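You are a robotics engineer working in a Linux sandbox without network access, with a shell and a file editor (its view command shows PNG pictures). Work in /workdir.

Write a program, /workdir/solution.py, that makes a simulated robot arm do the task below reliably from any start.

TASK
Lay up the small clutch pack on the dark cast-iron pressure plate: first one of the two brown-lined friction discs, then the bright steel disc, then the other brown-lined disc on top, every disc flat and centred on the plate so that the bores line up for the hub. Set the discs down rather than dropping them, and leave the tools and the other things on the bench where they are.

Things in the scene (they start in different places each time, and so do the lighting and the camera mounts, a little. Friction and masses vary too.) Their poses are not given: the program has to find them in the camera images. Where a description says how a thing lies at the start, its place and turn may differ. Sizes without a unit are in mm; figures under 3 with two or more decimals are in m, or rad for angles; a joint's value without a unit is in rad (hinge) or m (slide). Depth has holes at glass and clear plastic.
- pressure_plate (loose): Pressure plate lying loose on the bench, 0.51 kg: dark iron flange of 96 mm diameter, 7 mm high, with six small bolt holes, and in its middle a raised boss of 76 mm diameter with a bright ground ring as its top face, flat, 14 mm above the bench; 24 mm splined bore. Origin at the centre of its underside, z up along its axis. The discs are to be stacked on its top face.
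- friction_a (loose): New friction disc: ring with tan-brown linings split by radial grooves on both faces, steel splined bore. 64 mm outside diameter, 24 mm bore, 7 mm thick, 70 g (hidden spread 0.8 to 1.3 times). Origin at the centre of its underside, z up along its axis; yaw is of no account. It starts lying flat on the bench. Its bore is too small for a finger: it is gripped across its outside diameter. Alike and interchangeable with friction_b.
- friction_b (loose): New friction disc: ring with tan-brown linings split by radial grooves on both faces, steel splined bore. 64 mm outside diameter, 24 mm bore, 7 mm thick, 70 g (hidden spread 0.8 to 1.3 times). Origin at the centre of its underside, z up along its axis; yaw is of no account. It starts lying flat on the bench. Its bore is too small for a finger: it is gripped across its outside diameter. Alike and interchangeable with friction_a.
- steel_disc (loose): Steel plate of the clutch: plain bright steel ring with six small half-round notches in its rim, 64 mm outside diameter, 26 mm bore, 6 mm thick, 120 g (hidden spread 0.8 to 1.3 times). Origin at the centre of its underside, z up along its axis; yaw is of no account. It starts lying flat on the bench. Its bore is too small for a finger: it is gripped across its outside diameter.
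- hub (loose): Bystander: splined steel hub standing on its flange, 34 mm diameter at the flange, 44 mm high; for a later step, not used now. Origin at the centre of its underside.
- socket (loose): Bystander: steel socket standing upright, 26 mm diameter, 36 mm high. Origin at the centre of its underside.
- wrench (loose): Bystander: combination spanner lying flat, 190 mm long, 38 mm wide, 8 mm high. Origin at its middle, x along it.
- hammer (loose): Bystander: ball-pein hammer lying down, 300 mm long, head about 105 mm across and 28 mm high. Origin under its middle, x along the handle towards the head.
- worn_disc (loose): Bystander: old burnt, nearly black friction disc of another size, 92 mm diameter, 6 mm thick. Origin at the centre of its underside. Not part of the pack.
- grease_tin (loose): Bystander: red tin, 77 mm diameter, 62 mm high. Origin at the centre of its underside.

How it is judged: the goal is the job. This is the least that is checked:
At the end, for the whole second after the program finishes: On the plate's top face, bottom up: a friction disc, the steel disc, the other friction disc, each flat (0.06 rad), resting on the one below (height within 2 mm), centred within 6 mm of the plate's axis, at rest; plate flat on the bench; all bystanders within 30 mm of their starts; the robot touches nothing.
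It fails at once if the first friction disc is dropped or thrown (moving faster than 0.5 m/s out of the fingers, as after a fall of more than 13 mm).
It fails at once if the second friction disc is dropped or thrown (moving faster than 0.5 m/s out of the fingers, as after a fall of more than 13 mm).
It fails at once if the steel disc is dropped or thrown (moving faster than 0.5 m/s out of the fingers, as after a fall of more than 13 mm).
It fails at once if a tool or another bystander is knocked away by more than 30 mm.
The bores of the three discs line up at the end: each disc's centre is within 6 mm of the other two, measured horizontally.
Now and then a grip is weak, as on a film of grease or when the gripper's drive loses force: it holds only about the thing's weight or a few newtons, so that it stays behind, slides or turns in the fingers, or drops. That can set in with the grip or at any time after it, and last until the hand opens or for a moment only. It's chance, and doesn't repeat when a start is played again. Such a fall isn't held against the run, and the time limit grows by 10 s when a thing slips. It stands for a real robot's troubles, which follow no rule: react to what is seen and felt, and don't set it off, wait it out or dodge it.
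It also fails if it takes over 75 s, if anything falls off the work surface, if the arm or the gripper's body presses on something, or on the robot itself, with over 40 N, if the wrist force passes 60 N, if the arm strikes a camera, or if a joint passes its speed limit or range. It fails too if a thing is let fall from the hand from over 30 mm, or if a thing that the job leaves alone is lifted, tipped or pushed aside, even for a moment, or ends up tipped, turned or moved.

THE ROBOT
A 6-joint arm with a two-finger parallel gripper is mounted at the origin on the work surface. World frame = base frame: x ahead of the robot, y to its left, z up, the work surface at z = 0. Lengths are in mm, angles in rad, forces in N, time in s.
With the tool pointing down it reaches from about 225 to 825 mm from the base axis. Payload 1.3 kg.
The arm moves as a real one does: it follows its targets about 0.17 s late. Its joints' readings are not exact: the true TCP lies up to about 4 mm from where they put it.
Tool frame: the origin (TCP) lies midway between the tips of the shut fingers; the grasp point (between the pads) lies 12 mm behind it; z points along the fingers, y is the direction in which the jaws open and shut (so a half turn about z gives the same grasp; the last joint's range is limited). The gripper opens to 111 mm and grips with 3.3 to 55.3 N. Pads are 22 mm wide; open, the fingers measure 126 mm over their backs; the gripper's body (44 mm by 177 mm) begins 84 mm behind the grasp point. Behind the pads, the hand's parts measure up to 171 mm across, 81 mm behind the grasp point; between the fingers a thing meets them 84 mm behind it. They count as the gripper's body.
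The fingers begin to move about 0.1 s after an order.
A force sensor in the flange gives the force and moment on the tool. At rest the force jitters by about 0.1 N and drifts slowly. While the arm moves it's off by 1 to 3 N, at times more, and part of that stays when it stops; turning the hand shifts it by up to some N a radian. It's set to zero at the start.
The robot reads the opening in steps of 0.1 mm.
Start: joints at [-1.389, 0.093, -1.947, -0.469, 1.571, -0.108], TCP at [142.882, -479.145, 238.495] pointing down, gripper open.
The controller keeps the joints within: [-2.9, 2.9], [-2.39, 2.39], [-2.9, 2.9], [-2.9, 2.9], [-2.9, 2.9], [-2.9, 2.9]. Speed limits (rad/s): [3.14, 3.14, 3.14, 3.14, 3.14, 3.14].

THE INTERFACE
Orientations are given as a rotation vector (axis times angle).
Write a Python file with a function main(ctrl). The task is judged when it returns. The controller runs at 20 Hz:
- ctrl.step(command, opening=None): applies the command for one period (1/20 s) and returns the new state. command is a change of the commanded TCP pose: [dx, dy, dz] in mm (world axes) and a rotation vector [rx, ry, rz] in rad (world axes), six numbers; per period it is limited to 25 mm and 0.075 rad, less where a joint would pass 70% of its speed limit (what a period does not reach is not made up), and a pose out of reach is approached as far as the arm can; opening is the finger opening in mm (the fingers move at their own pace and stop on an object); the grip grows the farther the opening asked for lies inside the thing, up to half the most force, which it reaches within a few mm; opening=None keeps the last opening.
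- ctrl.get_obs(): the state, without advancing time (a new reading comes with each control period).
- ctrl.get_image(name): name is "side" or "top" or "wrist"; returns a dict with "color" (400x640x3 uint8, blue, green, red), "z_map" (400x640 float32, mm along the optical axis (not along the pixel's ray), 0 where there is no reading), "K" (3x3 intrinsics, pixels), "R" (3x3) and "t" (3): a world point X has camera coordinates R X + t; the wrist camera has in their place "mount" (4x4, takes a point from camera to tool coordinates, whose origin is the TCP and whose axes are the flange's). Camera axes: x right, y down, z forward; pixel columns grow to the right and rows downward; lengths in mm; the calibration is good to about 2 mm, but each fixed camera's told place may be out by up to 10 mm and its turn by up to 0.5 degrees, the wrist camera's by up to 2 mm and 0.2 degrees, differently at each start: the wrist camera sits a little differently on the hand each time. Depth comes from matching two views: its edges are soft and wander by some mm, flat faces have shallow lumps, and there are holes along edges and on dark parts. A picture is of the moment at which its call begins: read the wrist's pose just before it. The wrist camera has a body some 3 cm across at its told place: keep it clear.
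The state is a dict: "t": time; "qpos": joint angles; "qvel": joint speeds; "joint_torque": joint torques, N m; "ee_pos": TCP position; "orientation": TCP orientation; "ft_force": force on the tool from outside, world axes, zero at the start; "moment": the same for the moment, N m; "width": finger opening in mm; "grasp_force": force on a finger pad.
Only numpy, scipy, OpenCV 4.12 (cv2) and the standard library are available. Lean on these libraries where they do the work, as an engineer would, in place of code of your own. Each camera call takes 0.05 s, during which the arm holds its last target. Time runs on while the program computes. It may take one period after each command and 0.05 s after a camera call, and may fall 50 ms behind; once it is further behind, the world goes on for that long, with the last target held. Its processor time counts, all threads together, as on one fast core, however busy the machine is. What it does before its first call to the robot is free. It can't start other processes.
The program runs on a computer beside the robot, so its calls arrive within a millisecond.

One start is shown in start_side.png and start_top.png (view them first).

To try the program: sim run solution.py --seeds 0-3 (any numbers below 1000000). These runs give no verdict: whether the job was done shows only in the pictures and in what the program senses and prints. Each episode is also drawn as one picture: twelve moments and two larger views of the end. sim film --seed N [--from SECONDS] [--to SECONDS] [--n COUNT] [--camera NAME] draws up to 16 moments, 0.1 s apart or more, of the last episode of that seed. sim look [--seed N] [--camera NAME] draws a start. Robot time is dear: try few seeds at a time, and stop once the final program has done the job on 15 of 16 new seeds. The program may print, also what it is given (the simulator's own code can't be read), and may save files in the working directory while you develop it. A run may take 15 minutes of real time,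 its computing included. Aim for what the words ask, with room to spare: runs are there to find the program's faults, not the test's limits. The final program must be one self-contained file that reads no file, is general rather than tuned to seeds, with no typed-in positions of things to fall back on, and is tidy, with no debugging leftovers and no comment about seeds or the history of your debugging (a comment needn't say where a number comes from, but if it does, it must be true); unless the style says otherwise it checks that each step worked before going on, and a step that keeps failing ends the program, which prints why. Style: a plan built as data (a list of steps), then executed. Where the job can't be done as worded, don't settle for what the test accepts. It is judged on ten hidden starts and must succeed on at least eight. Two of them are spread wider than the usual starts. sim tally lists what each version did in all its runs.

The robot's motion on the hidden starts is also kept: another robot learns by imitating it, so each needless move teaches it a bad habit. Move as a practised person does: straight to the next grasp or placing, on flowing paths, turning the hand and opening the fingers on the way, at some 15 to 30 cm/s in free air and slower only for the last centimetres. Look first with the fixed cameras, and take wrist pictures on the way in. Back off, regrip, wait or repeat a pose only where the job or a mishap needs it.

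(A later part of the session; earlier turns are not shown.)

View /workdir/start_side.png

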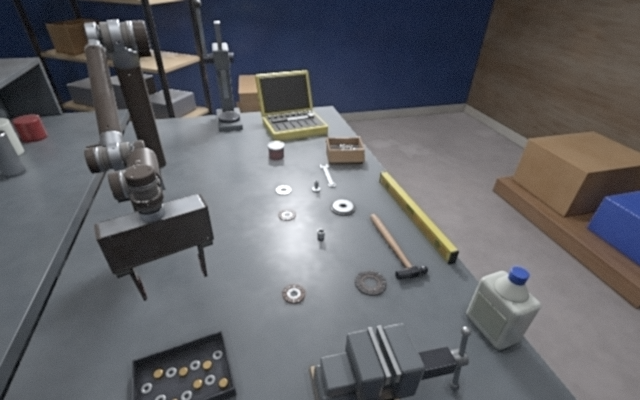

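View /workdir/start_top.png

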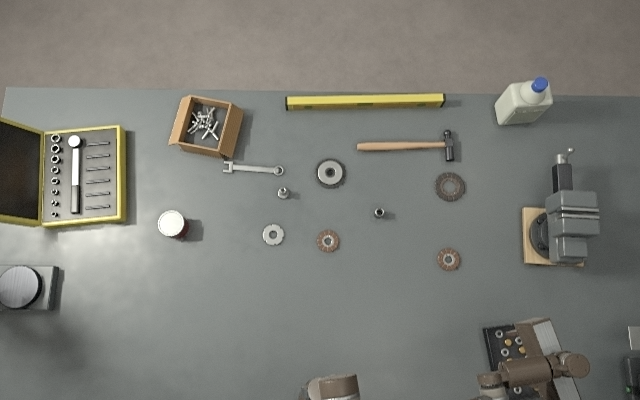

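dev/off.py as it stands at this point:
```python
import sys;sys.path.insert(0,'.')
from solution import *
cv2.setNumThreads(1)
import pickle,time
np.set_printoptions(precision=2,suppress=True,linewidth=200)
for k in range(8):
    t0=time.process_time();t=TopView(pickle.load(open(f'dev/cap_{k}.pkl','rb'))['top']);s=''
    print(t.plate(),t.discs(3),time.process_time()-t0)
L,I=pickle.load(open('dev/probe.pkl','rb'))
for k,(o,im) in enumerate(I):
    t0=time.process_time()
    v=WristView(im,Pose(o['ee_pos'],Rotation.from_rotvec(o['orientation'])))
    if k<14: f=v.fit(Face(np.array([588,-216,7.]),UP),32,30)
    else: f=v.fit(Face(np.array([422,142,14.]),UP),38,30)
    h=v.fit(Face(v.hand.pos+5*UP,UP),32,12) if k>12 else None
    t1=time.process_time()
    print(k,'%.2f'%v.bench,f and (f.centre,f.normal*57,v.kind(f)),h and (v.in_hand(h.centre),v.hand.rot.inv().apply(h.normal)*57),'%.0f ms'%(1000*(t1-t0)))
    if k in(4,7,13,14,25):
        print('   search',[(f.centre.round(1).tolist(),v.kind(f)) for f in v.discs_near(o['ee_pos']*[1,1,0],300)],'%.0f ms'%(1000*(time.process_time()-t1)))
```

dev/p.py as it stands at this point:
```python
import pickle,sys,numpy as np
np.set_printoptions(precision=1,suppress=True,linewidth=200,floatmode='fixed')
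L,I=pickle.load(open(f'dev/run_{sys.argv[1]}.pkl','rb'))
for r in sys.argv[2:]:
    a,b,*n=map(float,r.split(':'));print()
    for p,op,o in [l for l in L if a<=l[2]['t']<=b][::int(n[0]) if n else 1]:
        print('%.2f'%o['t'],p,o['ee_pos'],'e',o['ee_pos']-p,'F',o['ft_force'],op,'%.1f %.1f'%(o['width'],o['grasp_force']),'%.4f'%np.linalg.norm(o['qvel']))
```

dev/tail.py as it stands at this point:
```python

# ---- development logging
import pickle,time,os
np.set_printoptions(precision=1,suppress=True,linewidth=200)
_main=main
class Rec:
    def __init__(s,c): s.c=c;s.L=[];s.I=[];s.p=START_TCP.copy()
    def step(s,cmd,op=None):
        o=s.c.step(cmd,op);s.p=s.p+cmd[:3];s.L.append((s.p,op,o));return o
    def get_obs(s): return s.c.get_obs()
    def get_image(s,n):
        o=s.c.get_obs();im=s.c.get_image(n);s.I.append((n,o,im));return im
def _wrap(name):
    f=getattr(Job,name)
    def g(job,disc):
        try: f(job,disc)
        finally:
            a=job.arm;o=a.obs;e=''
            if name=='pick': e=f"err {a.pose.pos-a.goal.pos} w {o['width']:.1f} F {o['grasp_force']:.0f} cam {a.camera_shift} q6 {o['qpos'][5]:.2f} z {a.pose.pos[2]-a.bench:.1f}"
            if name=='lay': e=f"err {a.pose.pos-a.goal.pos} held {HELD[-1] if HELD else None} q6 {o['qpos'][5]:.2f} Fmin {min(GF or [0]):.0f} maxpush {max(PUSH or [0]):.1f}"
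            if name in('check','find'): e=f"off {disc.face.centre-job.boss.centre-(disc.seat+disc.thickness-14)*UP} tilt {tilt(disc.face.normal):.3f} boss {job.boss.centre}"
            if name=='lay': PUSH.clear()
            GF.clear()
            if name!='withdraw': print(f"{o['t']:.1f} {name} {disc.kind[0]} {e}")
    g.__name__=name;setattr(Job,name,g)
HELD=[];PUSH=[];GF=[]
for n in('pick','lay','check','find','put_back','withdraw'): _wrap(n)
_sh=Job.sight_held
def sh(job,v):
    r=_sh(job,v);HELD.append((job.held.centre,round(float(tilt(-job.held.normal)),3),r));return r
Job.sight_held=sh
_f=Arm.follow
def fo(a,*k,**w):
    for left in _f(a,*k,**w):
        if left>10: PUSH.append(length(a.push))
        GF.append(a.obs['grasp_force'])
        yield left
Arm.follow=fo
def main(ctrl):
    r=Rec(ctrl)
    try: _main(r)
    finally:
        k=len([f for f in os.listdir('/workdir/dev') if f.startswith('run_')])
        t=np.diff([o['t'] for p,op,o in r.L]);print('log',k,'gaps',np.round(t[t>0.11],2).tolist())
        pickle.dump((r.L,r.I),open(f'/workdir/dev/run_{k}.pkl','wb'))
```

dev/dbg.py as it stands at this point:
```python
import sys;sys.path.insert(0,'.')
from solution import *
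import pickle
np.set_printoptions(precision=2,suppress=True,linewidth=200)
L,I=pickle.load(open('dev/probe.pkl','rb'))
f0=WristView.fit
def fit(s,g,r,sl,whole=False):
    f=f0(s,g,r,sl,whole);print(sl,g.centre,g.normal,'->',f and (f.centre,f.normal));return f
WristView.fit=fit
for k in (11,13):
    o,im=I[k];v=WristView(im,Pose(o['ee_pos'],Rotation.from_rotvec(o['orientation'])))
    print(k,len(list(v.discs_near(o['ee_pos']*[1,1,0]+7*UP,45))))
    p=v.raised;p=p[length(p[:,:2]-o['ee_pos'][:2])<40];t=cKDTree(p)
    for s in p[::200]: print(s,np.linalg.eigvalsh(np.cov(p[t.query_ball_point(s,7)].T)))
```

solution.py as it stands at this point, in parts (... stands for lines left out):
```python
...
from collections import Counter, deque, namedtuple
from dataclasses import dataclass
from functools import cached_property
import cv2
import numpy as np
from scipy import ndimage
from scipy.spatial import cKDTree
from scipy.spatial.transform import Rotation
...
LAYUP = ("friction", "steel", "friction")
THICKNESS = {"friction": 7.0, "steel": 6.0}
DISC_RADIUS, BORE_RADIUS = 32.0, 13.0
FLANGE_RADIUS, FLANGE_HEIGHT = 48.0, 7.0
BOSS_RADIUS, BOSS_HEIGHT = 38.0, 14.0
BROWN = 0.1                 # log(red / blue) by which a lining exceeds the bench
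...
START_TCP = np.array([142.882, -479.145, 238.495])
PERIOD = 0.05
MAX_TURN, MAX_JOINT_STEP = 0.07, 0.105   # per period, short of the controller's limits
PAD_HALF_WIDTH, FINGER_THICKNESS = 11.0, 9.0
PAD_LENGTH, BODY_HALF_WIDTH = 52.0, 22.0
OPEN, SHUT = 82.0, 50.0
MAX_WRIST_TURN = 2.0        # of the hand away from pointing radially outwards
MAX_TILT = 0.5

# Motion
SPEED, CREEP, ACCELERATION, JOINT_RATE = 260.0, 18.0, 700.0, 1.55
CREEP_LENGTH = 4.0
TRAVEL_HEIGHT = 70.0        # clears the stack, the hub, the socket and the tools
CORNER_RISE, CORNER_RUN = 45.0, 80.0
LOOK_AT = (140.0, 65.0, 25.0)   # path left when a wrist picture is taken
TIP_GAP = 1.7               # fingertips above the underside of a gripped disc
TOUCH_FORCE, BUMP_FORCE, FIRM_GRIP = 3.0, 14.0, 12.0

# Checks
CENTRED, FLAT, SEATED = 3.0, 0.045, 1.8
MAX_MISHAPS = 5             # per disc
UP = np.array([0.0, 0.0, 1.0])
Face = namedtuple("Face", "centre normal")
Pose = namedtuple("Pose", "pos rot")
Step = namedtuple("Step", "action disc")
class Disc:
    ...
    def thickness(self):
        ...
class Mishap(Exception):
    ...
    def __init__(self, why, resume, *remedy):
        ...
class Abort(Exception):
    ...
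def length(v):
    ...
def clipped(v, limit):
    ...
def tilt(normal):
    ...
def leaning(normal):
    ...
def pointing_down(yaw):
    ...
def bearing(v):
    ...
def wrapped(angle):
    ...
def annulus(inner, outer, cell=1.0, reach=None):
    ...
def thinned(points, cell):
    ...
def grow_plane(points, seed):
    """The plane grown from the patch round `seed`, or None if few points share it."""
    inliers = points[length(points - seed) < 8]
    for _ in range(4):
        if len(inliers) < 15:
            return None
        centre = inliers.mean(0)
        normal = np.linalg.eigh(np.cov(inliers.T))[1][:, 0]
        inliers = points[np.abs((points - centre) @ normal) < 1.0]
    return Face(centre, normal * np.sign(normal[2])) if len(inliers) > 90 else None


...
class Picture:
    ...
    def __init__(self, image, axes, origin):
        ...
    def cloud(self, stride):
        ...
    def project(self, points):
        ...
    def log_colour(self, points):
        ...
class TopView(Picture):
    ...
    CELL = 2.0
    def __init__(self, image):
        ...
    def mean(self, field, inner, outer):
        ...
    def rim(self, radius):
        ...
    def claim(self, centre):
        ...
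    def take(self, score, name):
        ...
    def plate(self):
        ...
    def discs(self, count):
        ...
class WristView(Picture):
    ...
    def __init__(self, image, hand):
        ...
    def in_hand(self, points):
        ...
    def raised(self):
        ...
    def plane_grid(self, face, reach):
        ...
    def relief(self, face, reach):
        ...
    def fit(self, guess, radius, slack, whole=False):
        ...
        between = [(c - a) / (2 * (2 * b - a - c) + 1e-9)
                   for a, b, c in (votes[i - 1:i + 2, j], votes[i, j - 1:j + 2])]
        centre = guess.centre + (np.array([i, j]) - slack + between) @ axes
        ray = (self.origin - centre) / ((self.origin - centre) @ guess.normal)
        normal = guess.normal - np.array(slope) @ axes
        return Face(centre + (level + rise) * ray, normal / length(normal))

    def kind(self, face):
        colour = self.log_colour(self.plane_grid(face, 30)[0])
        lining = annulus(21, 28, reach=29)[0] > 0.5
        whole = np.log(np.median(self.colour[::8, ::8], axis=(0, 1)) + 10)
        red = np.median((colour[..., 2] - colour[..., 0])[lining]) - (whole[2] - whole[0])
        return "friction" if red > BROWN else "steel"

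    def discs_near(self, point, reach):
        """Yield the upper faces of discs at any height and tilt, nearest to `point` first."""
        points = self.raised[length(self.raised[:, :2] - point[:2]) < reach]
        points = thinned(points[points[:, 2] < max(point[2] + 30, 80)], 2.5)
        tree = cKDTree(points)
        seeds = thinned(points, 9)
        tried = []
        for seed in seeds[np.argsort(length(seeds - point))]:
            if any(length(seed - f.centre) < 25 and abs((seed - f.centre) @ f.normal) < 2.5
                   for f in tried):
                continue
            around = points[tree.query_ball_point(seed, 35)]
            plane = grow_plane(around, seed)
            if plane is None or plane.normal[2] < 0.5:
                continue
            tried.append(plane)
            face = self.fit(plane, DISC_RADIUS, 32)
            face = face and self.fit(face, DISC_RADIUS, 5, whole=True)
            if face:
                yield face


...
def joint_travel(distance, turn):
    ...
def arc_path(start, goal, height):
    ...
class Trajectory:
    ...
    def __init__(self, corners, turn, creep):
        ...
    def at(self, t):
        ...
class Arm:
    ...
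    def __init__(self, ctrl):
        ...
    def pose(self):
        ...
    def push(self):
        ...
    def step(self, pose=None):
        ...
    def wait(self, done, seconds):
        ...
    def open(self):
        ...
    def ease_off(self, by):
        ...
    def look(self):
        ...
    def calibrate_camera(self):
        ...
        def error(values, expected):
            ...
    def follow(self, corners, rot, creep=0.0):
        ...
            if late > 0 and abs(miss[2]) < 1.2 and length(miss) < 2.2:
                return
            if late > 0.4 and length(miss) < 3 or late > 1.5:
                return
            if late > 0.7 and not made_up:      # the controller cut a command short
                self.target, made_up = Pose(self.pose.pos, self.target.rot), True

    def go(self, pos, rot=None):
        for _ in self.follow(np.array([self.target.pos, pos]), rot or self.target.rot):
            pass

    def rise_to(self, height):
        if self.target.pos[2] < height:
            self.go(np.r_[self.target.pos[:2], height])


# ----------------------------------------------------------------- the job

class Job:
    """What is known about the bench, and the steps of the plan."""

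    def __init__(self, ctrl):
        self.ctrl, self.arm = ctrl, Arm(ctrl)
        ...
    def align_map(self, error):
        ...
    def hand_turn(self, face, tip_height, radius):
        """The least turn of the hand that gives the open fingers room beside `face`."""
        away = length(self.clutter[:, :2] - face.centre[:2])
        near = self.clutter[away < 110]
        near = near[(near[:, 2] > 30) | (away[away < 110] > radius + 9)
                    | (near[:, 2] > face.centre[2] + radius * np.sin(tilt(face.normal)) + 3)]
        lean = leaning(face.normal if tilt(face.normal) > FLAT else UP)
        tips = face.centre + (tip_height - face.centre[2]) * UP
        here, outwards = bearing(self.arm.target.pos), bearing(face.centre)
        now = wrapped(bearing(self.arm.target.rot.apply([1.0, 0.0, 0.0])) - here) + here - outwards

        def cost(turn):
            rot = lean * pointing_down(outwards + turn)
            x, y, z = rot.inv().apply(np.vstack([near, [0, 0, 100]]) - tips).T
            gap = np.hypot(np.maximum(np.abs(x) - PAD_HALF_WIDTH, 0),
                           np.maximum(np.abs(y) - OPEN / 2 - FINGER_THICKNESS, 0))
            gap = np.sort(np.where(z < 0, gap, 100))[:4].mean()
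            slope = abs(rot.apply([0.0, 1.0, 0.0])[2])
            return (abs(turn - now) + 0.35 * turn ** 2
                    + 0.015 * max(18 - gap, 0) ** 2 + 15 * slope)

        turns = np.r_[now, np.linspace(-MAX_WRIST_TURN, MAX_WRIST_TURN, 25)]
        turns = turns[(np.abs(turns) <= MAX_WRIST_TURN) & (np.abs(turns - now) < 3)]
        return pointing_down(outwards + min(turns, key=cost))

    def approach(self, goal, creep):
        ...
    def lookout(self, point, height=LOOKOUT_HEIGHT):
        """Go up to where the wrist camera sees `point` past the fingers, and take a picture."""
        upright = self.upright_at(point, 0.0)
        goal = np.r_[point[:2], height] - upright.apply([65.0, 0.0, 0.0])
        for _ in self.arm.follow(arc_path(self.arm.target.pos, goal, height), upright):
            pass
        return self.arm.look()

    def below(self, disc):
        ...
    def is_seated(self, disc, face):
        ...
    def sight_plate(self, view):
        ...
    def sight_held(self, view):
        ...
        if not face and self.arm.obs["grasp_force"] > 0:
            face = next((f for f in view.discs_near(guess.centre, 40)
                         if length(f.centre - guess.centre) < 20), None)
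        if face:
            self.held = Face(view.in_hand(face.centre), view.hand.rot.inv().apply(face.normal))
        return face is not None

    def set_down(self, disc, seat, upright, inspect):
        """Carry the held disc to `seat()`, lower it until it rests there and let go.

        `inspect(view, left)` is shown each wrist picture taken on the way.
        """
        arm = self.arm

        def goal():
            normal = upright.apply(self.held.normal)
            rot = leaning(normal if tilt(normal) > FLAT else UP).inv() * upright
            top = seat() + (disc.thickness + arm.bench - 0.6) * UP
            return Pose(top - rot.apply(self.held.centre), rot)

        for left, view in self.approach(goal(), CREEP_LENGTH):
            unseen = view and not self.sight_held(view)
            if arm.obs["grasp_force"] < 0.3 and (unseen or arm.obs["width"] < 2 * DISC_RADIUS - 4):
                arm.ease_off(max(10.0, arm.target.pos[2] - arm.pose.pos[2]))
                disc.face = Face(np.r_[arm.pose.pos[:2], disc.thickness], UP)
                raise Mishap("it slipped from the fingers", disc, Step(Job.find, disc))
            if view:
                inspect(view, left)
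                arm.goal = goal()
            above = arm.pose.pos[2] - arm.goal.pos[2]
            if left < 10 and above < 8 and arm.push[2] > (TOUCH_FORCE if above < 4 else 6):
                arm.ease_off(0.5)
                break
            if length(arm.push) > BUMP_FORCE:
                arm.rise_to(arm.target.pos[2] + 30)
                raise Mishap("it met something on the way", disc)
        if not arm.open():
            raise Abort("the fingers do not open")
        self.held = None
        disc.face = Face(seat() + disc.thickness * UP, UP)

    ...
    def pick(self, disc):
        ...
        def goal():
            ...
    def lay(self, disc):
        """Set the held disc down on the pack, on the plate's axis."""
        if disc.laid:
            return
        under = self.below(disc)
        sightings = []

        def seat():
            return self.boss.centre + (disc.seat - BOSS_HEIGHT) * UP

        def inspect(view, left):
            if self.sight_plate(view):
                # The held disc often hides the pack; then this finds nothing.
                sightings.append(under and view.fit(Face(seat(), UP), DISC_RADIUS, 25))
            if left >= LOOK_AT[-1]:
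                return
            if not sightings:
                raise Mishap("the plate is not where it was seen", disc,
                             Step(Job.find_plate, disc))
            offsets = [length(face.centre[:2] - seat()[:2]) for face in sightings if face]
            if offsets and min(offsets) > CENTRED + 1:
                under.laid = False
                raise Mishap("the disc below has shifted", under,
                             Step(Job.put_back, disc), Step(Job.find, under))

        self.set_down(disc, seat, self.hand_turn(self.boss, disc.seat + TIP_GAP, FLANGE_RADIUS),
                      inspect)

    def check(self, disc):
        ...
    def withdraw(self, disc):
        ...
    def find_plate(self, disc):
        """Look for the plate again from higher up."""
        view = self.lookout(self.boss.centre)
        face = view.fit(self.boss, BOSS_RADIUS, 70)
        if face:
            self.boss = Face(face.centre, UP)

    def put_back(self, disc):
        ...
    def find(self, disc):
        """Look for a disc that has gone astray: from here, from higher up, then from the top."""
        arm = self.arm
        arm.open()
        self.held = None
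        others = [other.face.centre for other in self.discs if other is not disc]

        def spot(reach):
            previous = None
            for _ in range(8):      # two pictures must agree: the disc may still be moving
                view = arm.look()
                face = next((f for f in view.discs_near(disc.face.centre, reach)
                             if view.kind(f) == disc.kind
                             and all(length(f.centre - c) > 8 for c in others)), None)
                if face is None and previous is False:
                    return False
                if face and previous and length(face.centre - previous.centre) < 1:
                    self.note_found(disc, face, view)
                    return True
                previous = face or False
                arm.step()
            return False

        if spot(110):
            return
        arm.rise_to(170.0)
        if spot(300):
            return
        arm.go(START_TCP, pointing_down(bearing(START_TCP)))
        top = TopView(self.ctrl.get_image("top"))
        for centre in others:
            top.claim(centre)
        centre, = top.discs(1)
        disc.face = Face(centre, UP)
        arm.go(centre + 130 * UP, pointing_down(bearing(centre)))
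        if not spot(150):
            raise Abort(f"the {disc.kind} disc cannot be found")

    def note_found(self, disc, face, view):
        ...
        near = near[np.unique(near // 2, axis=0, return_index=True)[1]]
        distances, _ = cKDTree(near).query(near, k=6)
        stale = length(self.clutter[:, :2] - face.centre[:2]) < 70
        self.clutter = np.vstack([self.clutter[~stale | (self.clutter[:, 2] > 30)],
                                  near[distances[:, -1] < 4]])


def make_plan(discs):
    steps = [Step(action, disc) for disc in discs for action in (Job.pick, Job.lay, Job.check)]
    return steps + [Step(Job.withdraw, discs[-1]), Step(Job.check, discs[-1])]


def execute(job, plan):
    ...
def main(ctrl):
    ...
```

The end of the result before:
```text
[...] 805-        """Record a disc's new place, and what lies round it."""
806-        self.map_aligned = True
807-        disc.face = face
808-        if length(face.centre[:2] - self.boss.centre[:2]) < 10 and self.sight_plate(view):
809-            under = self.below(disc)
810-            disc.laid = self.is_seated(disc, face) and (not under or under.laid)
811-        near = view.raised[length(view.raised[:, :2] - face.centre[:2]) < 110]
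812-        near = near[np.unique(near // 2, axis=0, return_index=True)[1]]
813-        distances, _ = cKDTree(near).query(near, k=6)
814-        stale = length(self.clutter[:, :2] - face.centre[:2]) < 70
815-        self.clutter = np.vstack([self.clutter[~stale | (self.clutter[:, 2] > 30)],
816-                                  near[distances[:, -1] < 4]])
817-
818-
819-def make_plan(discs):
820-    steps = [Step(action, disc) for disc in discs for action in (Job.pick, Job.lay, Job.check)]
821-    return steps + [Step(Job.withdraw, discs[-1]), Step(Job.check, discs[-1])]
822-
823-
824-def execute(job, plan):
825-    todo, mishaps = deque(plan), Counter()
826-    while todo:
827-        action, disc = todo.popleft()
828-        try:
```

```bash
cd /workdir; python - <<'E'
exec(open('dev/ed.py').read())
between("        away = length(self.clutter[:, :2] - face.centre[:2])\n","        lean = leaning",'''        away = length(self.clutter[:, :2] - face.centre[:2])
        near = self.clutter[(away < 110) & ((away > radius + 9) | (self.clutter[:, 2] > 40))]
''')
rep('''            return (abs(turn - now) + 0.35 * turn ** 2
                    + 0.015 * max(18 - gap, 0) ** 2 + 15 * slope)''','''            crowding = 0.015 * max(18 - gap, 0) ** 2 + 2 * max(5 - gap, 0)
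            return abs(turn - now) + 0.35 * turn ** 2 + crowding + 15 * slope''')
rep("self.upright_at(point, 0.0)","self.hand_turn(Face(point, UP), height, 0.0)")
rep('''        """Go up to where the wrist camera sees `point` past the fingers, and take a picture."""''','''        """Go up to where the wrist camera sees `point` past the fingers."""''')
rep('''        for _ in self.arm.follow(arc_path(self.arm.target.pos, goal, height), upright):
            pass
        return self.arm.look()
''','''        self.arm.go(arc_path(self.arm.target.pos, goal, height), upright)
''')
rep('''        view = self.lookout(self.boss.centre)
        face = view.fit(''','''        self.lookout(self.boss.centre)
        face = self.arm.look().fit(''')
between("    def go(self","# ----------------------------------------------------------------- the job",'''    def go(self, corners, rot):
        for _ in self.follow(corners, rot):
            pass

    def rise_to(self, height):
        start = self.target.pos
        if start[2] < height:
            self.go(np.array([start, np.r_[start[:2], height]]), self.target.rot)


''')
rep("TRAVEL_HEIGHT = 70.0  ","LOOKOUT_HEIGHT = 180.0\nTRAVEL_HEIGHT = 70.0  ")
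between("        others = [other.face.centre","def make_plan",'''        if self.spot(disc, 110):
            return
        self.lookout(disc.face.centre)
        if self.spot(disc, 300):
            return
        arm.go(np.array([arm.target.pos, START_TCP]), pointing_down(bearing(START_TCP)))
        top = TopView(self.ctrl.get_image("top"))
        for other in self.discs:
            if other is not disc:
                top.claim(other.face.centre)
        disc.face = Face(top.discs(1)[0], UP)
        self.lookout(disc.face.centre, START_TCP[2])
        if not self.spot(disc, 150):
            raise Abort(f"the {disc.kind} disc cannot be found")


''')
rep('''    def set_down(self''','''    def spot(self, disc, reach):
        """Search wrist pictures for the disc, until two agree: it may still be moving."""
        twins = [d.face.centre for d in self.discs if d is not disc and d.kind == disc.kind]

        def matches(view, face):
            return view.kind(face) == disc.kind and all(
                length(face.centre - c) > 15 or abs(face.centre[2] - c[2]) > 4 for c in twins)

        faces = []
        for _ in range(10):
            view = self.arm.look()
            faces.append(next((face for face in view.discs_near(disc.face.centre, reach)
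                               if matches(view, face)), None))
            last = faces[-2:]
            if last == [None, None]:
                break
            if len(last) == 2 and all(last) and length(last[0].centre - last[1].centre) < 1:
                self.note_found(disc, faces[-1], view)
                return True
            self.arm.step()
        return False

    def note_found(self, disc, face, view):
        """Record a disc's new place, and what lies round it."""
        self.map_aligned = True
        disc.face = face
        if length(face.centre[:2] - self.boss.centre[:2]) < 10 and self.sight_plate(view):
            under = self.below(disc)
            disc.laid = self.is_seated(disc, face) and (not under or under.laid)
        away = length(view.raised[:, :2] - face.centre[:2])
        near = view.raised[(away > DISC_RADIUS + 3) & (away < 110)]
        solid = cKDTree(near).query_ball_point(near, 3.5, return_length=True) > 5
        self.clutter = np.vstack([self.clutter, thinned(near[solid], 2)])

    def set_down(self''')
rep("            if last == [None, None]:","            if len(last) == 2 and not any(last):")
between("        sightings = []\n","        def seat():","        plate_seen, offsets = False, []\n\n")
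between("            if self.sight_plate(view):\n                # The held","            if offsets and min",'''            nonlocal plate_seen
            if self.sight_plate(view):
                plate_seen = True
                face = under and view.fit(Face(seat(), UP), DISC_RADIUS, 12)
                if face:
                    offsets.append(length(face.centre[:2] - seat()[:2]))
                elif under and view.lacks(Face(seat(), UP)):     # and not merely hidden
                    offsets.append(np.inf)
            if left >= LOOK_AT[-1]:
                return
            if not plate_seen:
                raise Mishap("the plate is not where it was seen", disc,
                             Step(Job.find_plate, disc))
''')
rep('''    def kind(self''','''    def lacks(self, face):
        """Whether the picture looks through much of where a disc's upper face should be."""
        height, _ = self.relief(face, 29)
        return np.sum(height[annulus(18, 28)[0] > 0.5] < -4) > 200

    def kind(self''')
save()
t=open('dev/tail.py').read()
t=t.replace("pickle.dump((r.L,r.I),open(f'/workdir/dev/run_{k}.pkl','wb'))","pickle.dump((r.L,[(n,o,dict(im,z_map=im['z_map'].astype('f2'))) for n,o,im in r.I[:1]+r.I[1:][-46:]]),open(f'/workdir/dev/run_{k}.pkl','wb'))")
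open('dev/tail.py','w').write(t)
E
rm dev/run_7.pkl; python dev/off.py | grep search
cat solution.py dev/tail.py dev/inj.py > dev/inj_run.py; sim run dev/inj_run.py --seeds 4;cat solution.py dev/tail.py dev/inj2.py > dev/inj2_run.py; sim run dev/inj2_run.py --seeds 5
```

```text
   search [([583.6, -215.5, 6.8], 'friction'), ([583.6, -215.5, 6.8], 'friction')] 466 ms
   search [([583.7, -215.2, 6.5], 'friction'), ([668.2, 71.0, 5.8], 'steel'), ([668.2, 70.9, 5.8], 'steel'), ([668.2, 71.0, 5.8], 'steel')] 668 ms
   search [] 501 ms
   search [([668.4, 71.2, 5.9], 'steel')] 544 ms
   search [([449.5, 339.0, 6.9], 'friction'), ([449.5, 339.0, 6.9], 'friction'), ([449.5, 339.0, 6.9], 'friction'), ([449.4, 339.1, 6.9], 'friction'), ([449.5, 339.1, 6.9], 'friction')] 640 ms
seed 4: ran (32.16 s, 0.06 s of it while the program computed)
  peaks (forces smoothed over 0.04 s; joint_speed as a share of its limit): {'wrist_N': 3.01, 'joint_speed': 0.39}
  printed:
    3.4 pick f err [ 0.  -0.1  0.1] w 62.9 F 28 cam [-1.1 -1.8 -1.8] q6 0.06 z 1.4
    5.8 lay f err [0.4 0.  0.4] held (array([ 0.4, -0.6, -5.2]), 0.004, True) q6 0.49 Fmin 28 maxpush 4.8
    5.8 check f off [-0.   0.9 -0. ] tilt 0.000 boss [467.9 -53.5  13.7]
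    Retrying after check, disc 1 (friction): it does not lie true on the pack
    6.3 find f off [52.8 17.4 -5.4] tilt 0.290 boss [467.9 -53.5  13.7]
    8.8 pick f err [ 0.3 -0.   0.2] w 62.9 F 28 cam [-1.1 -1.8 -1.8] q6 -0.37 z 10.5
    11.1 lay f err [ 0.2 -1.1  0.4] held (array([-0.3, -0.4, -5.1]), 0.004, True) q6 -0.49 Fmin 28 maxpush 2.9
    11.1 check f off [ 0.2 -1.2 -0.3] tilt 0.003 boss [467.3 -53.5  13.9]
    13.6 pick s err [-0.1 -0.1  0.1] w 62.7 F 28 cam [-1.1 -1.8 -1.8] q6 -0.29 z 1.7
    16.2 lay s err [ 0.6 -0.3  0.6] held (array([ 0.3, -0.7, -4.3]), 0.005, True) q6 -0.49 Fmin 28 maxpush 3.2
    16.2 check s off [ 0.  -0.2 -0. ] tilt 0.000 boss [467.4 -53.2  14. ]
    Retrying after check, disc 2 (steel): it does not lie true on the pack
    16.4 find s off [-8.4  4.7 -0.1] tilt 0.005 boss [467.4 -53.1  14. ]
    17.6 pick s err [0.2 0.2 0.2] w 62.6 F 28 cam [-1.1 -1.8 -1.8] q6 -0.49 z 22.9
    18.8 lay s err [ 0.7 -0.4  0.8] held (array([-0.3, -0.3, -4.1]), 0.004, True) q6 -0.49 Fmin 28 maxpush 3.2
    18.8 check s off [0.2 0.  0. ] tilt 0.005 boss [467.4 -53.4  13.9]
    21.9 pick f err [ 0.3 -0.   0.2] w 62.9 F 28 cam [-1.1 -1.8 -1.8] q6 0.41 z 1.4
    25.2 lay f err [0.3 0.  0.4] held (array([-0.1, -0.5, -5.1]), 0.004, True) q6 -0.45 Fmin 28 maxpush 3.3
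    25.2 check f off [-0.  -0.1  0.1] tilt 0.000 boss [466.9 -53.7  14. ]
    Retrying after check, disc 3 (friction): it does not lie true on the pack
    25.6 find f off [-55.5 -42.1 -20.5] tilt 0.226 boss [466.9 -53.7  14. ]
    27.6 pick f err [ 0.  -0.2  0.1] w 62.9 F 28 cam [-1.1 -1.8 -1.8] q6 -0.88 z 8.4
    29.8 lay f err [ 0.4 -0.   0.5] held (array([ 0.5, -0.8, -5. ]), 0.005, True) q6 -0.67 Fmin 28 maxpush 4.7
    29.8 check f off [-0.3 -0.5 -0.3] tilt 0.003 boss [467.5 -53.2  14. ]
    30.8 check f off [-0.2 -0.7 -0.3] tilt 0.005 boss [466.9 -53.3  14. ]
    The pack is laid up.
    log 7 gaps [0.15, 0.15, 0.15]
seed 4 drawn, picture: /workdir/pics/film_18_4.png
1 run
seed 5: ran (31.97 s, 0.17 s of it while the program computed)
  peaks (forces smoothed over 0.04 s; joint_speed as a share of its limit): {'wrist_N': 3.57, 'joint_speed': 0.42}
  printed:
    3.0 pick f err [0.1 0.  0.1] w 62.9 F 28 cam [-2.2 -2.2 -0.3] q6 0.72 z 1.3
    4.8 lay f err [-32.2 -44.5  52.6] held (array([ 0.1, -0.6, -5. ]), 0.003, False) q6 1.24 Fmin 0 maxpush 3.0
    Retrying after lay, disc 1 (friction): it slipped from the fingers
    5.2 find f off [-54.3 -66.4 -14.1] tilt 0.005 boss [574.6 -47.1  13.6]
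    8.2 pick f err [ 0.1 -0.2  0.1] w 62.9 F 28 cam [-2.2 -2.2 -0.3] q6 -0.77 z 1.3
    10.5 lay f err [0.9 0.5 0.7] held (array([ 0.7, -0.8, -4.9]), 0.005, True) q6 -0.62 Fmin 20 maxpush 3.4
    10.5 check f off [ 0.6 -0.4 -0.2] tilt 0.005 boss [575.1 -44.   13.7]
    13.4 pick s err [ 0.3 -0.   0.2] w 62.6 F 28 cam [-2.2 -2.2 -0.3] q6 -0.15 z 1.7
    15.3 lay s err [ 1.   1.7 33.7] held (array([ 0.4, -1.1, -3.9]), 0.004, False) q6 -0.61 Fmin 0 maxpush 3.9
    Retrying after lay, disc 2 (steel): it slipped from the fingers
    15.8 find s off [ 13.7  96.7 -17.6] tilt 0.130 boss [574.5 -43.4  14. ]
    18.4 pick s err [ 0.1 -0.3  0.1] w 62.6 F 28 cam [-2.2 -2.2 -0.3] q6 0.89 z 5.4
    20.6 lay s err [0.6 0.1 0.7] held (array([-0.4, -0.8, -3.9]), 0.002, True) q6 0.74 Fmin 28 maxpush 4.0
    20.6 check s off [ 0.  -0.8 -0.3] tilt 0.005 boss [575.4 -44.1  13.9]
    22.7 pick f err [ 0.7 -0.2  0.5] w 62.8 F 28 cam [-2.2 -2.2 -0.3] q6 0.96 z 1.6
    23.2 lay f err [ 55.4 130.7 -13.5] held (array([-0.4, -0.8, -3.9]), 0.002, True) q6 0.96 Fmin 0 maxpush 3.9
    Retrying after lay, disc 3 (friction): it slipped from the fingers
    23.9 find f off [ 54.6 130.8 -27.5] tilt 0.008 boss [575.4 -44.1  13.9]
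    25.2 pick f err [0.1 0.1 0.2] w 62.9 F 28 cam [-2.2 -2.2 -0.3] q6 0.96 z 1.3
    25.6 lay f err [ 51.3 131.5 -13.9] held (array([-0.4, -0.8, -3.9]), 0.002, True) q6 0.96 Fmin 0 maxpush 1.5
    Retrying after lay, disc 3 (friction): it slipped from the fingers
    26.1 find f off [ 51.6 130.1 -27.5] tilt 0.007 boss [575.4 -44.1  13.9]
    27.3 pick f err [ 0.1 -0.1  0.2] w 62.9 F 28 cam [-2.2 -2.2 -0.3] q6 0.96 z 1.3
    29.6 lay f err [ 0.3 -0.6  0.5] held (array([ 0. , -0.8, -5. ]), 0.007, True) q6 0.74 Fmin 28 maxpush 3.9
    29.6 check f off [-0.5 -1.1 -0.6] tilt 0.007 boss [575.1 -43.9  14. ]
    30.6 check f off [ 0.  -0.6 -0.6] tilt 0.005 boss [574.6 -44.2  14. ]
    The pack is laid up.
    log 8 gaps []
seed 5 drawn, picture: /workdir/pics/film_19_5.png
1 run
```

```bash
cd /workdir; python dev/p.py 8 22.6:23.3 25.1:25.7; sed -i 's/for k in (11,13)/for k in (13,25)/; /p=v.raised/d; /for s in p/d' dev/dbg.py; python dev/dbg.py; sim tally
```

```text

22.61 [633.4  86.7   3.4] [634.1  86.5   4.0] e [ 0.7 -0.2  0.6] F [-0.6 -0.2 -0.5] 50.0 72.2 0.0 0.0042
22.66 [633.4  86.7   3.4] [634.0  86.5   4.0] e [ 0.6 -0.2  0.5] F [-1.1 -0.4 -0.3] 50.0 64.8 0.2 0.0971
22.71 [633.4  86.7   3.4] [634.1  86.4   4.0] e [ 0.7 -0.2  0.5] F [-0.8 -0.3 -0.2] 50.0 62.8 27.7 0.0122
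22.76 [633.4  86.7   4.5] [634.1  86.4   4.0] e [ 0.7 -0.2 -0.6] F [-0.4 -0.6 -0.2] 50.0 62.8 27.6 0.0077
22.81 [633.4  86.7   6.1] [634.1  86.4   4.0] e [ 0.7 -0.2 -2.1] F [-0.4 -0.2 -0.3] 50.0 62.8 27.6 0.0021
22.86 [633.4  86.7   8.3] [634.1  86.4   4.0] e [ 0.7 -0.2 -4.3] F [-0.4 -0.1 -0.5] 50.0 62.8 27.6 0.0033
22.91 [633.4  86.7  11.4] [634.1  86.4   4.0] e [ 0.7 -0.2 -7.4] F [-0.6 -0.3 -0.5] 50.0 62.8 27.6 0.0050
22.96 [633.4  86.7  15.8] [633.9  86.5   4.0] e [  0.4  -0.2 -11.8] F [-0.3 -0.1  0.5] 50.0 62.8 27.7 0.0741
23.01 [633.4  86.7  21.8] [632.3  86.6   3.8] e [ -1.2  -0.0 -18.0] F [ 0.1 -0.0 -1.6] 50.0 63.5 7.2 0.2083
23.06 [633.4  86.7  29.7] [630.9  86.6   5.2] e [ -2.6  -0.1 -24.5] F [-0.0 -0.3 -3.0] 50.0 63.5 5.8 0.2293
23.11 [633.4  86.7  39.1] [630.8  86.7  10.0] e [ -2.6   0.0 -29.1] F [-0.1 -0.5 -2.2] 50.0 57.8 0.0 0.3283
23.16 [633.4  86.7  39.1] [630.8  86.6  16.8] e [ -2.7  -0.0 -22.3] F [-1.9 -0.2 -1.6] 50.0 52.7 0.0 0.4225
23.21 [633.4  86.7  39.1] [631.4  86.7  24.4] e [ -2.0   0.1 -14.7] F [-1.5  0.2 -0.6] 82.0 51.0 0.0 0.3390
23.26 [633.4  86.7  39.1] [632.9  86.9  31.1] e [-0.6  0.2 -8.0] F [-1.5 -0.0 -0.2] 82.0 50.3 0.0 0.2411

25.11 [630.0  86.8   3.5] [630.1  87.0   3.7] e [0.1 0.2 0.2] F [-0.0 -0.4 -0.6] 50.0 64.8 0.0 0.0059
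25.16 [630.0  86.8   3.5] [630.1  86.9   3.6] e [0.1 0.1 0.2] F [-0.3 -0.6 -0.4] 50.0 62.9 27.7 0.0099
25.21 [630.0  86.8   4.6] [630.1  86.9   3.6] e [ 0.1  0.1 -0.9] F [-0.2 -0.5 -0.1] 50.0 62.9 27.7 0.0033
25.26 [630.0  86.8   6.1] [630.1  86.9   3.6] e [ 0.1  0.1 -2.5] F [-0.3 -0.1 -0.3] 50.0 62.9 27.7 0.0076
25.31 [630.0  86.8   8.3] [630.1  86.9   3.6] e [ 0.1  0.1 -4.7] F [-0.5 -0.5 -0.2] 50.0 62.9 27.6 0.0040
25.36 [630.0  86.8  11.4] [630.1  86.9   3.6] e [ 0.1  0.1 -7.8] F [-0.1 -0.3 -0.2] 50.0 63.6 4.8 0.0046
25.41 [630.0  86.8  15.8] [629.7  86.9   3.5] e [ -0.3   0.1 -12.3] F [0.3 0.1 0.6] 50.0 63.8 2.1 0.0976
25.46 [630.0  86.8  21.9] [628.0  86.9   3.1] e [ -2.0   0.0 -18.8] F [-0.4 -0.0 -1.6] 50.0 63.8 1.9 0.1910
25.51 [630.0  86.8  29.7] [627.1  86.9   5.0] e [ -2.9   0.1 -24.7] F [-0.2 -0.3 -1.9] 50.0 63.8 1.9 0.2297
25.56 [630.0  86.8  39.1] [627.1  87.3  10.0] e [ -2.9   0.5 -29.1] F [ 0.2  0.3 -1.4] 50.0 58.5 0.0 0.3385
25.61 [630.0  86.8  39.1] [626.6  87.4  16.5] e [ -3.4   0.6 -22.7] F [-0.7  0.2 -1.3] 50.0 53.0 0.0 0.4204
25.66 [630.0  86.8  39.1] [626.5  87.4  23.5] e [ -3.6   0.6 -15.7] F [ 0.1  0.0 -0.8] 82.0 51.0 0.0 0.3443
32 [ 595.76 -209.59    6.44] [-0.15 -0.08  0.98] -> (array([ 581.38, -216.58,    4.15]), array([-0.15, -0.08,  0.98]))
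5 [ 581.38 -216.58    4.15] [-0.15 -0.08  0.98] -> None
32 [ 590.24 -229.94    6.26] [-0.06  0.12  0.99] -> (array([ 581.81, -215.98,    4.96]), array([-0.06,  0.12,  0.99]))
5 [ 581.81 -215.98    4.96] [-0.06  0.12  0.99] -> None
32 [ 563.15 -210.08    6.53] [ 0.19 -0.06  0.98] -> (array([ 581.97, -215.95,    3.21]), array([ 0.19, -0.06,  0.98]))
5 [ 581.97 -215.95    3.21] [ 0.19 -0.06  0.98] -> None
32 [ 576.02 -200.3     6.43] [ 0.02 -0.16  0.99] -> None
13 0
32 [434.64 136.51  19.37] [-0.27  0.    0.96] -> (array([419.6 , 138.16,  15.32]), array([-0.27,  0.  ,  0.96]))
5 [419.6  138.16  15.32] [-0.27  0.    0.96] -> None
32 [420.32 121.66  19.59] [-0.01  0.13  0.99] -> None
32 [420.2  152.66  19.18] [-0.05 -0.22  0.97] -> (array([419.91, 138.12,  16.1 ]), array([-0.05, -0.22,  0.97]))
5 [419.91 138.12  16.1 ] [-0.05 -0.22  0.97] -> None
32 [402.54 140.97  19.81] [ 0.1  -0.02  0.99] -> (array([419.87, 137.93,  18.58]), array([ 0.1 , -0.02,  0.99]))
5 [419.87 137.93  18.58] [ 0.1  -0.02  0.99] -> None
32 [418.46 169.9   14.06] [-0.    0.03  1.  ] -> None
25 0
version 1, dev/cap.py: 8 runs, on seeds 0-7; peak wrist force 2 N, highest fall 0 mm, largest shift of a thing to be left alone 0 mm
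version 2, dev/probe.py: 1 runs, on seeds 0; peak wrist force 9 N, highest fall 0 mm, largest shift of a thing to be left alone 0 mm
version 3, dev/logged.py: 2 runs, on seeds 0-1; peak wrist force 9 N, highest fall 0 mm, largest shift of a thing to be left alone 0 mm
version 4, dev/logged.py: 4 runs, on seeds 2-5; peak wrist force 3 N, highest fall 0 mm, largest shift of a thing to be left alone 0 mm
version 5, dev/inj_run.py: 1 runs, on seeds 4; peak wrist force 3 N, highest fall 0 mm, largest shift of a thing to be left alone 0 mm
version 6, dev/inj2_run.py: 1 runs, on seeds 5; peak wrist force 3 N, highest fall 27 mm, largest shift of a thing to be left alone 0 mm
version 7, dev/inj_run.py: 1 runs, on seeds 4; peak wrist force 3 N, highest fall 2 mm, largest shift of a thing to be left alone 0 mm
version 8, dev/inj2_run.py: 1 runs, on seeds 5; peak wrist force 4 N, highest fall 54 mm, largest shift of a thing to be left alone 0 mm
The program as it stands hasn't run.
```

```bash
cd /workdir; python - <<'E'
exec(open('dev/ed.py').read())
rep("    for _ in range(4):\n        if len(inliers)","    for tolerance in (3.0, 3.0, 2.5, 2.0, 1.5, 1.0):\n        if len(inliers)")
rep("@ normal) < 1.0]","@ normal) < tolerance]")
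rep("query_ball_point(seed, 35)","query_ball_point(seed, 45)")
rep('''            face = face and self.fit(face, DISC_RADIUS, 5, whole=True)''','''            face = face and self.fit(face, DISC_RADIUS, 5)
            face = face and self.fit(face, DISC_RADIUS, 5, whole=True)''')
save()
E
python dev/off.py | grep search
cat > dev/srch.py <<'E'
import sys;sys.path.insert(0,'.')
from solution import *
import pickle,time
cv2.setNumThreads(1)
tiles=[]
for k in map(int,sys.argv[1:]):
    L,I=pickle.load(open(f'dev/run_{k}.pkl','rb'))
    for n,o,im in I[2::2]:
        im['z_map']=im['z_map'].astype('f4')
        v=WristView(im,Pose(o['ee_pos'],Rotation.from_rotvec(o['orientation'])));c=im['color'].copy()
        t=time.process_time()
        for f in v.discs_near(o['ee_pos'],250):
            g,ax=v.plane_grid(f,1);a=np.linspace(0,6.28,40);p=v.project(f.centre+32*np.c_[np.cos(a),np.sin(a)]@ax)[0]
            cv2.polylines(c,[p.astype('i4')],True,(0,0,255) if v.kind(f)=='friction' else (255,0,0),3)
        cv2.putText(c,'%.1f %.2fs'%(o['t'],time.process_time()-t),(10,390),0,1,(255,255,255),2)
        tiles.append(cv2.resize(c,(320,200),interpolation=cv2.INTER_AREA))
while len(tiles)%6: tiles.append(tiles[0]*0)
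cv2.imwrite('dev/a.png',np.vstack([np.hstack(tiles[i:i+6]) for i in range(0,len(tiles),6)]))
E
OMP_NUM_THREADS=1 python dev/srch.py 7 8
```

View /workdir/dev/a.png

```text
   search [([583.6, -215.5, 6.8], 'friction'), ([583.6, -215.5, 6.8], 'friction'), ([583.6, -215.5, 6.8], 'friction'), ([583.6, -215.5, 6.8], 'friction'), ([583.6, -215.5, 6.8], 'friction'), ([583.6, -215.5, 6.8], 'friction')] 560 ms
   search [([583.7, -215.1, 6.5], 'friction'), ([583.7, -215.1, 6.5], 'friction'), ([583.7, -215.2, 6.5], 'friction'), ([583.7, -215.1, 6.5], 'friction'), ([583.7, -215.1, 6.5], 'friction'), ([583.6, -215.1, 6.5], 'friction'), ([583.6, -215.2, 6.5], 'friction'), ([583.6, -215.2, 6.5], 'friction'), ([583.7, -215.1, 6.5], 'friction'), ([583.7, -215.1, 6.5], 'friction'), ([668.2, 71.0, 5.8], 'steel'), ([668.2, 71.0, 5.8], 'steel'), ([668.2, 71.0, 5.8], 'steel'), ([668.2, 71.0, 5.8], 'steel')] 934 ms
   search [([581.0, -216.4, 7.3], 'friction'), ([581.0, -216.3, 7.3], 'friction'), ([581.0, -216.3, 7.3], 'friction'), ([581.0, -216.3, 7.3], 'friction'), ([581.0, -216.3, 7.3], 'friction'), ([581.0, -216.3, 7.3], 'friction'), ([581.0, -216.3, 7.3], 'friction'), ([581.0, -216.3, 7.3], 'friction'), ([581.0, -216.3, 7.3], 'friction'), ([581.0, -216.3, 7.3], 'friction'), ([581.0, -216.3, 7.3], 'friction')] 678 ms
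   search [([668.3, 71.2, 5.9], 'steel'), ([668.3, 71.2, 5.9], 'steel'), ([668.3, 71.2, 5.9], 'steel')] 632 ms
   search [([419.0, 138.5, 20.5], 'friction'), ([449.5, 339.1, 6.9], 'friction'), ([449.5, 339.0, 6.9], 'friction'), ([449.5, 339.0, 6.9], 'friction'), ([449.5, 339.1, 6.9], 'friction'), ([449.5, 339.0, 6.9], 'friction'), ([449.5, 339.0, 6.9], 'friction'), ([449.5, 339.0, 6.9], 'friction')] 698 ms
```

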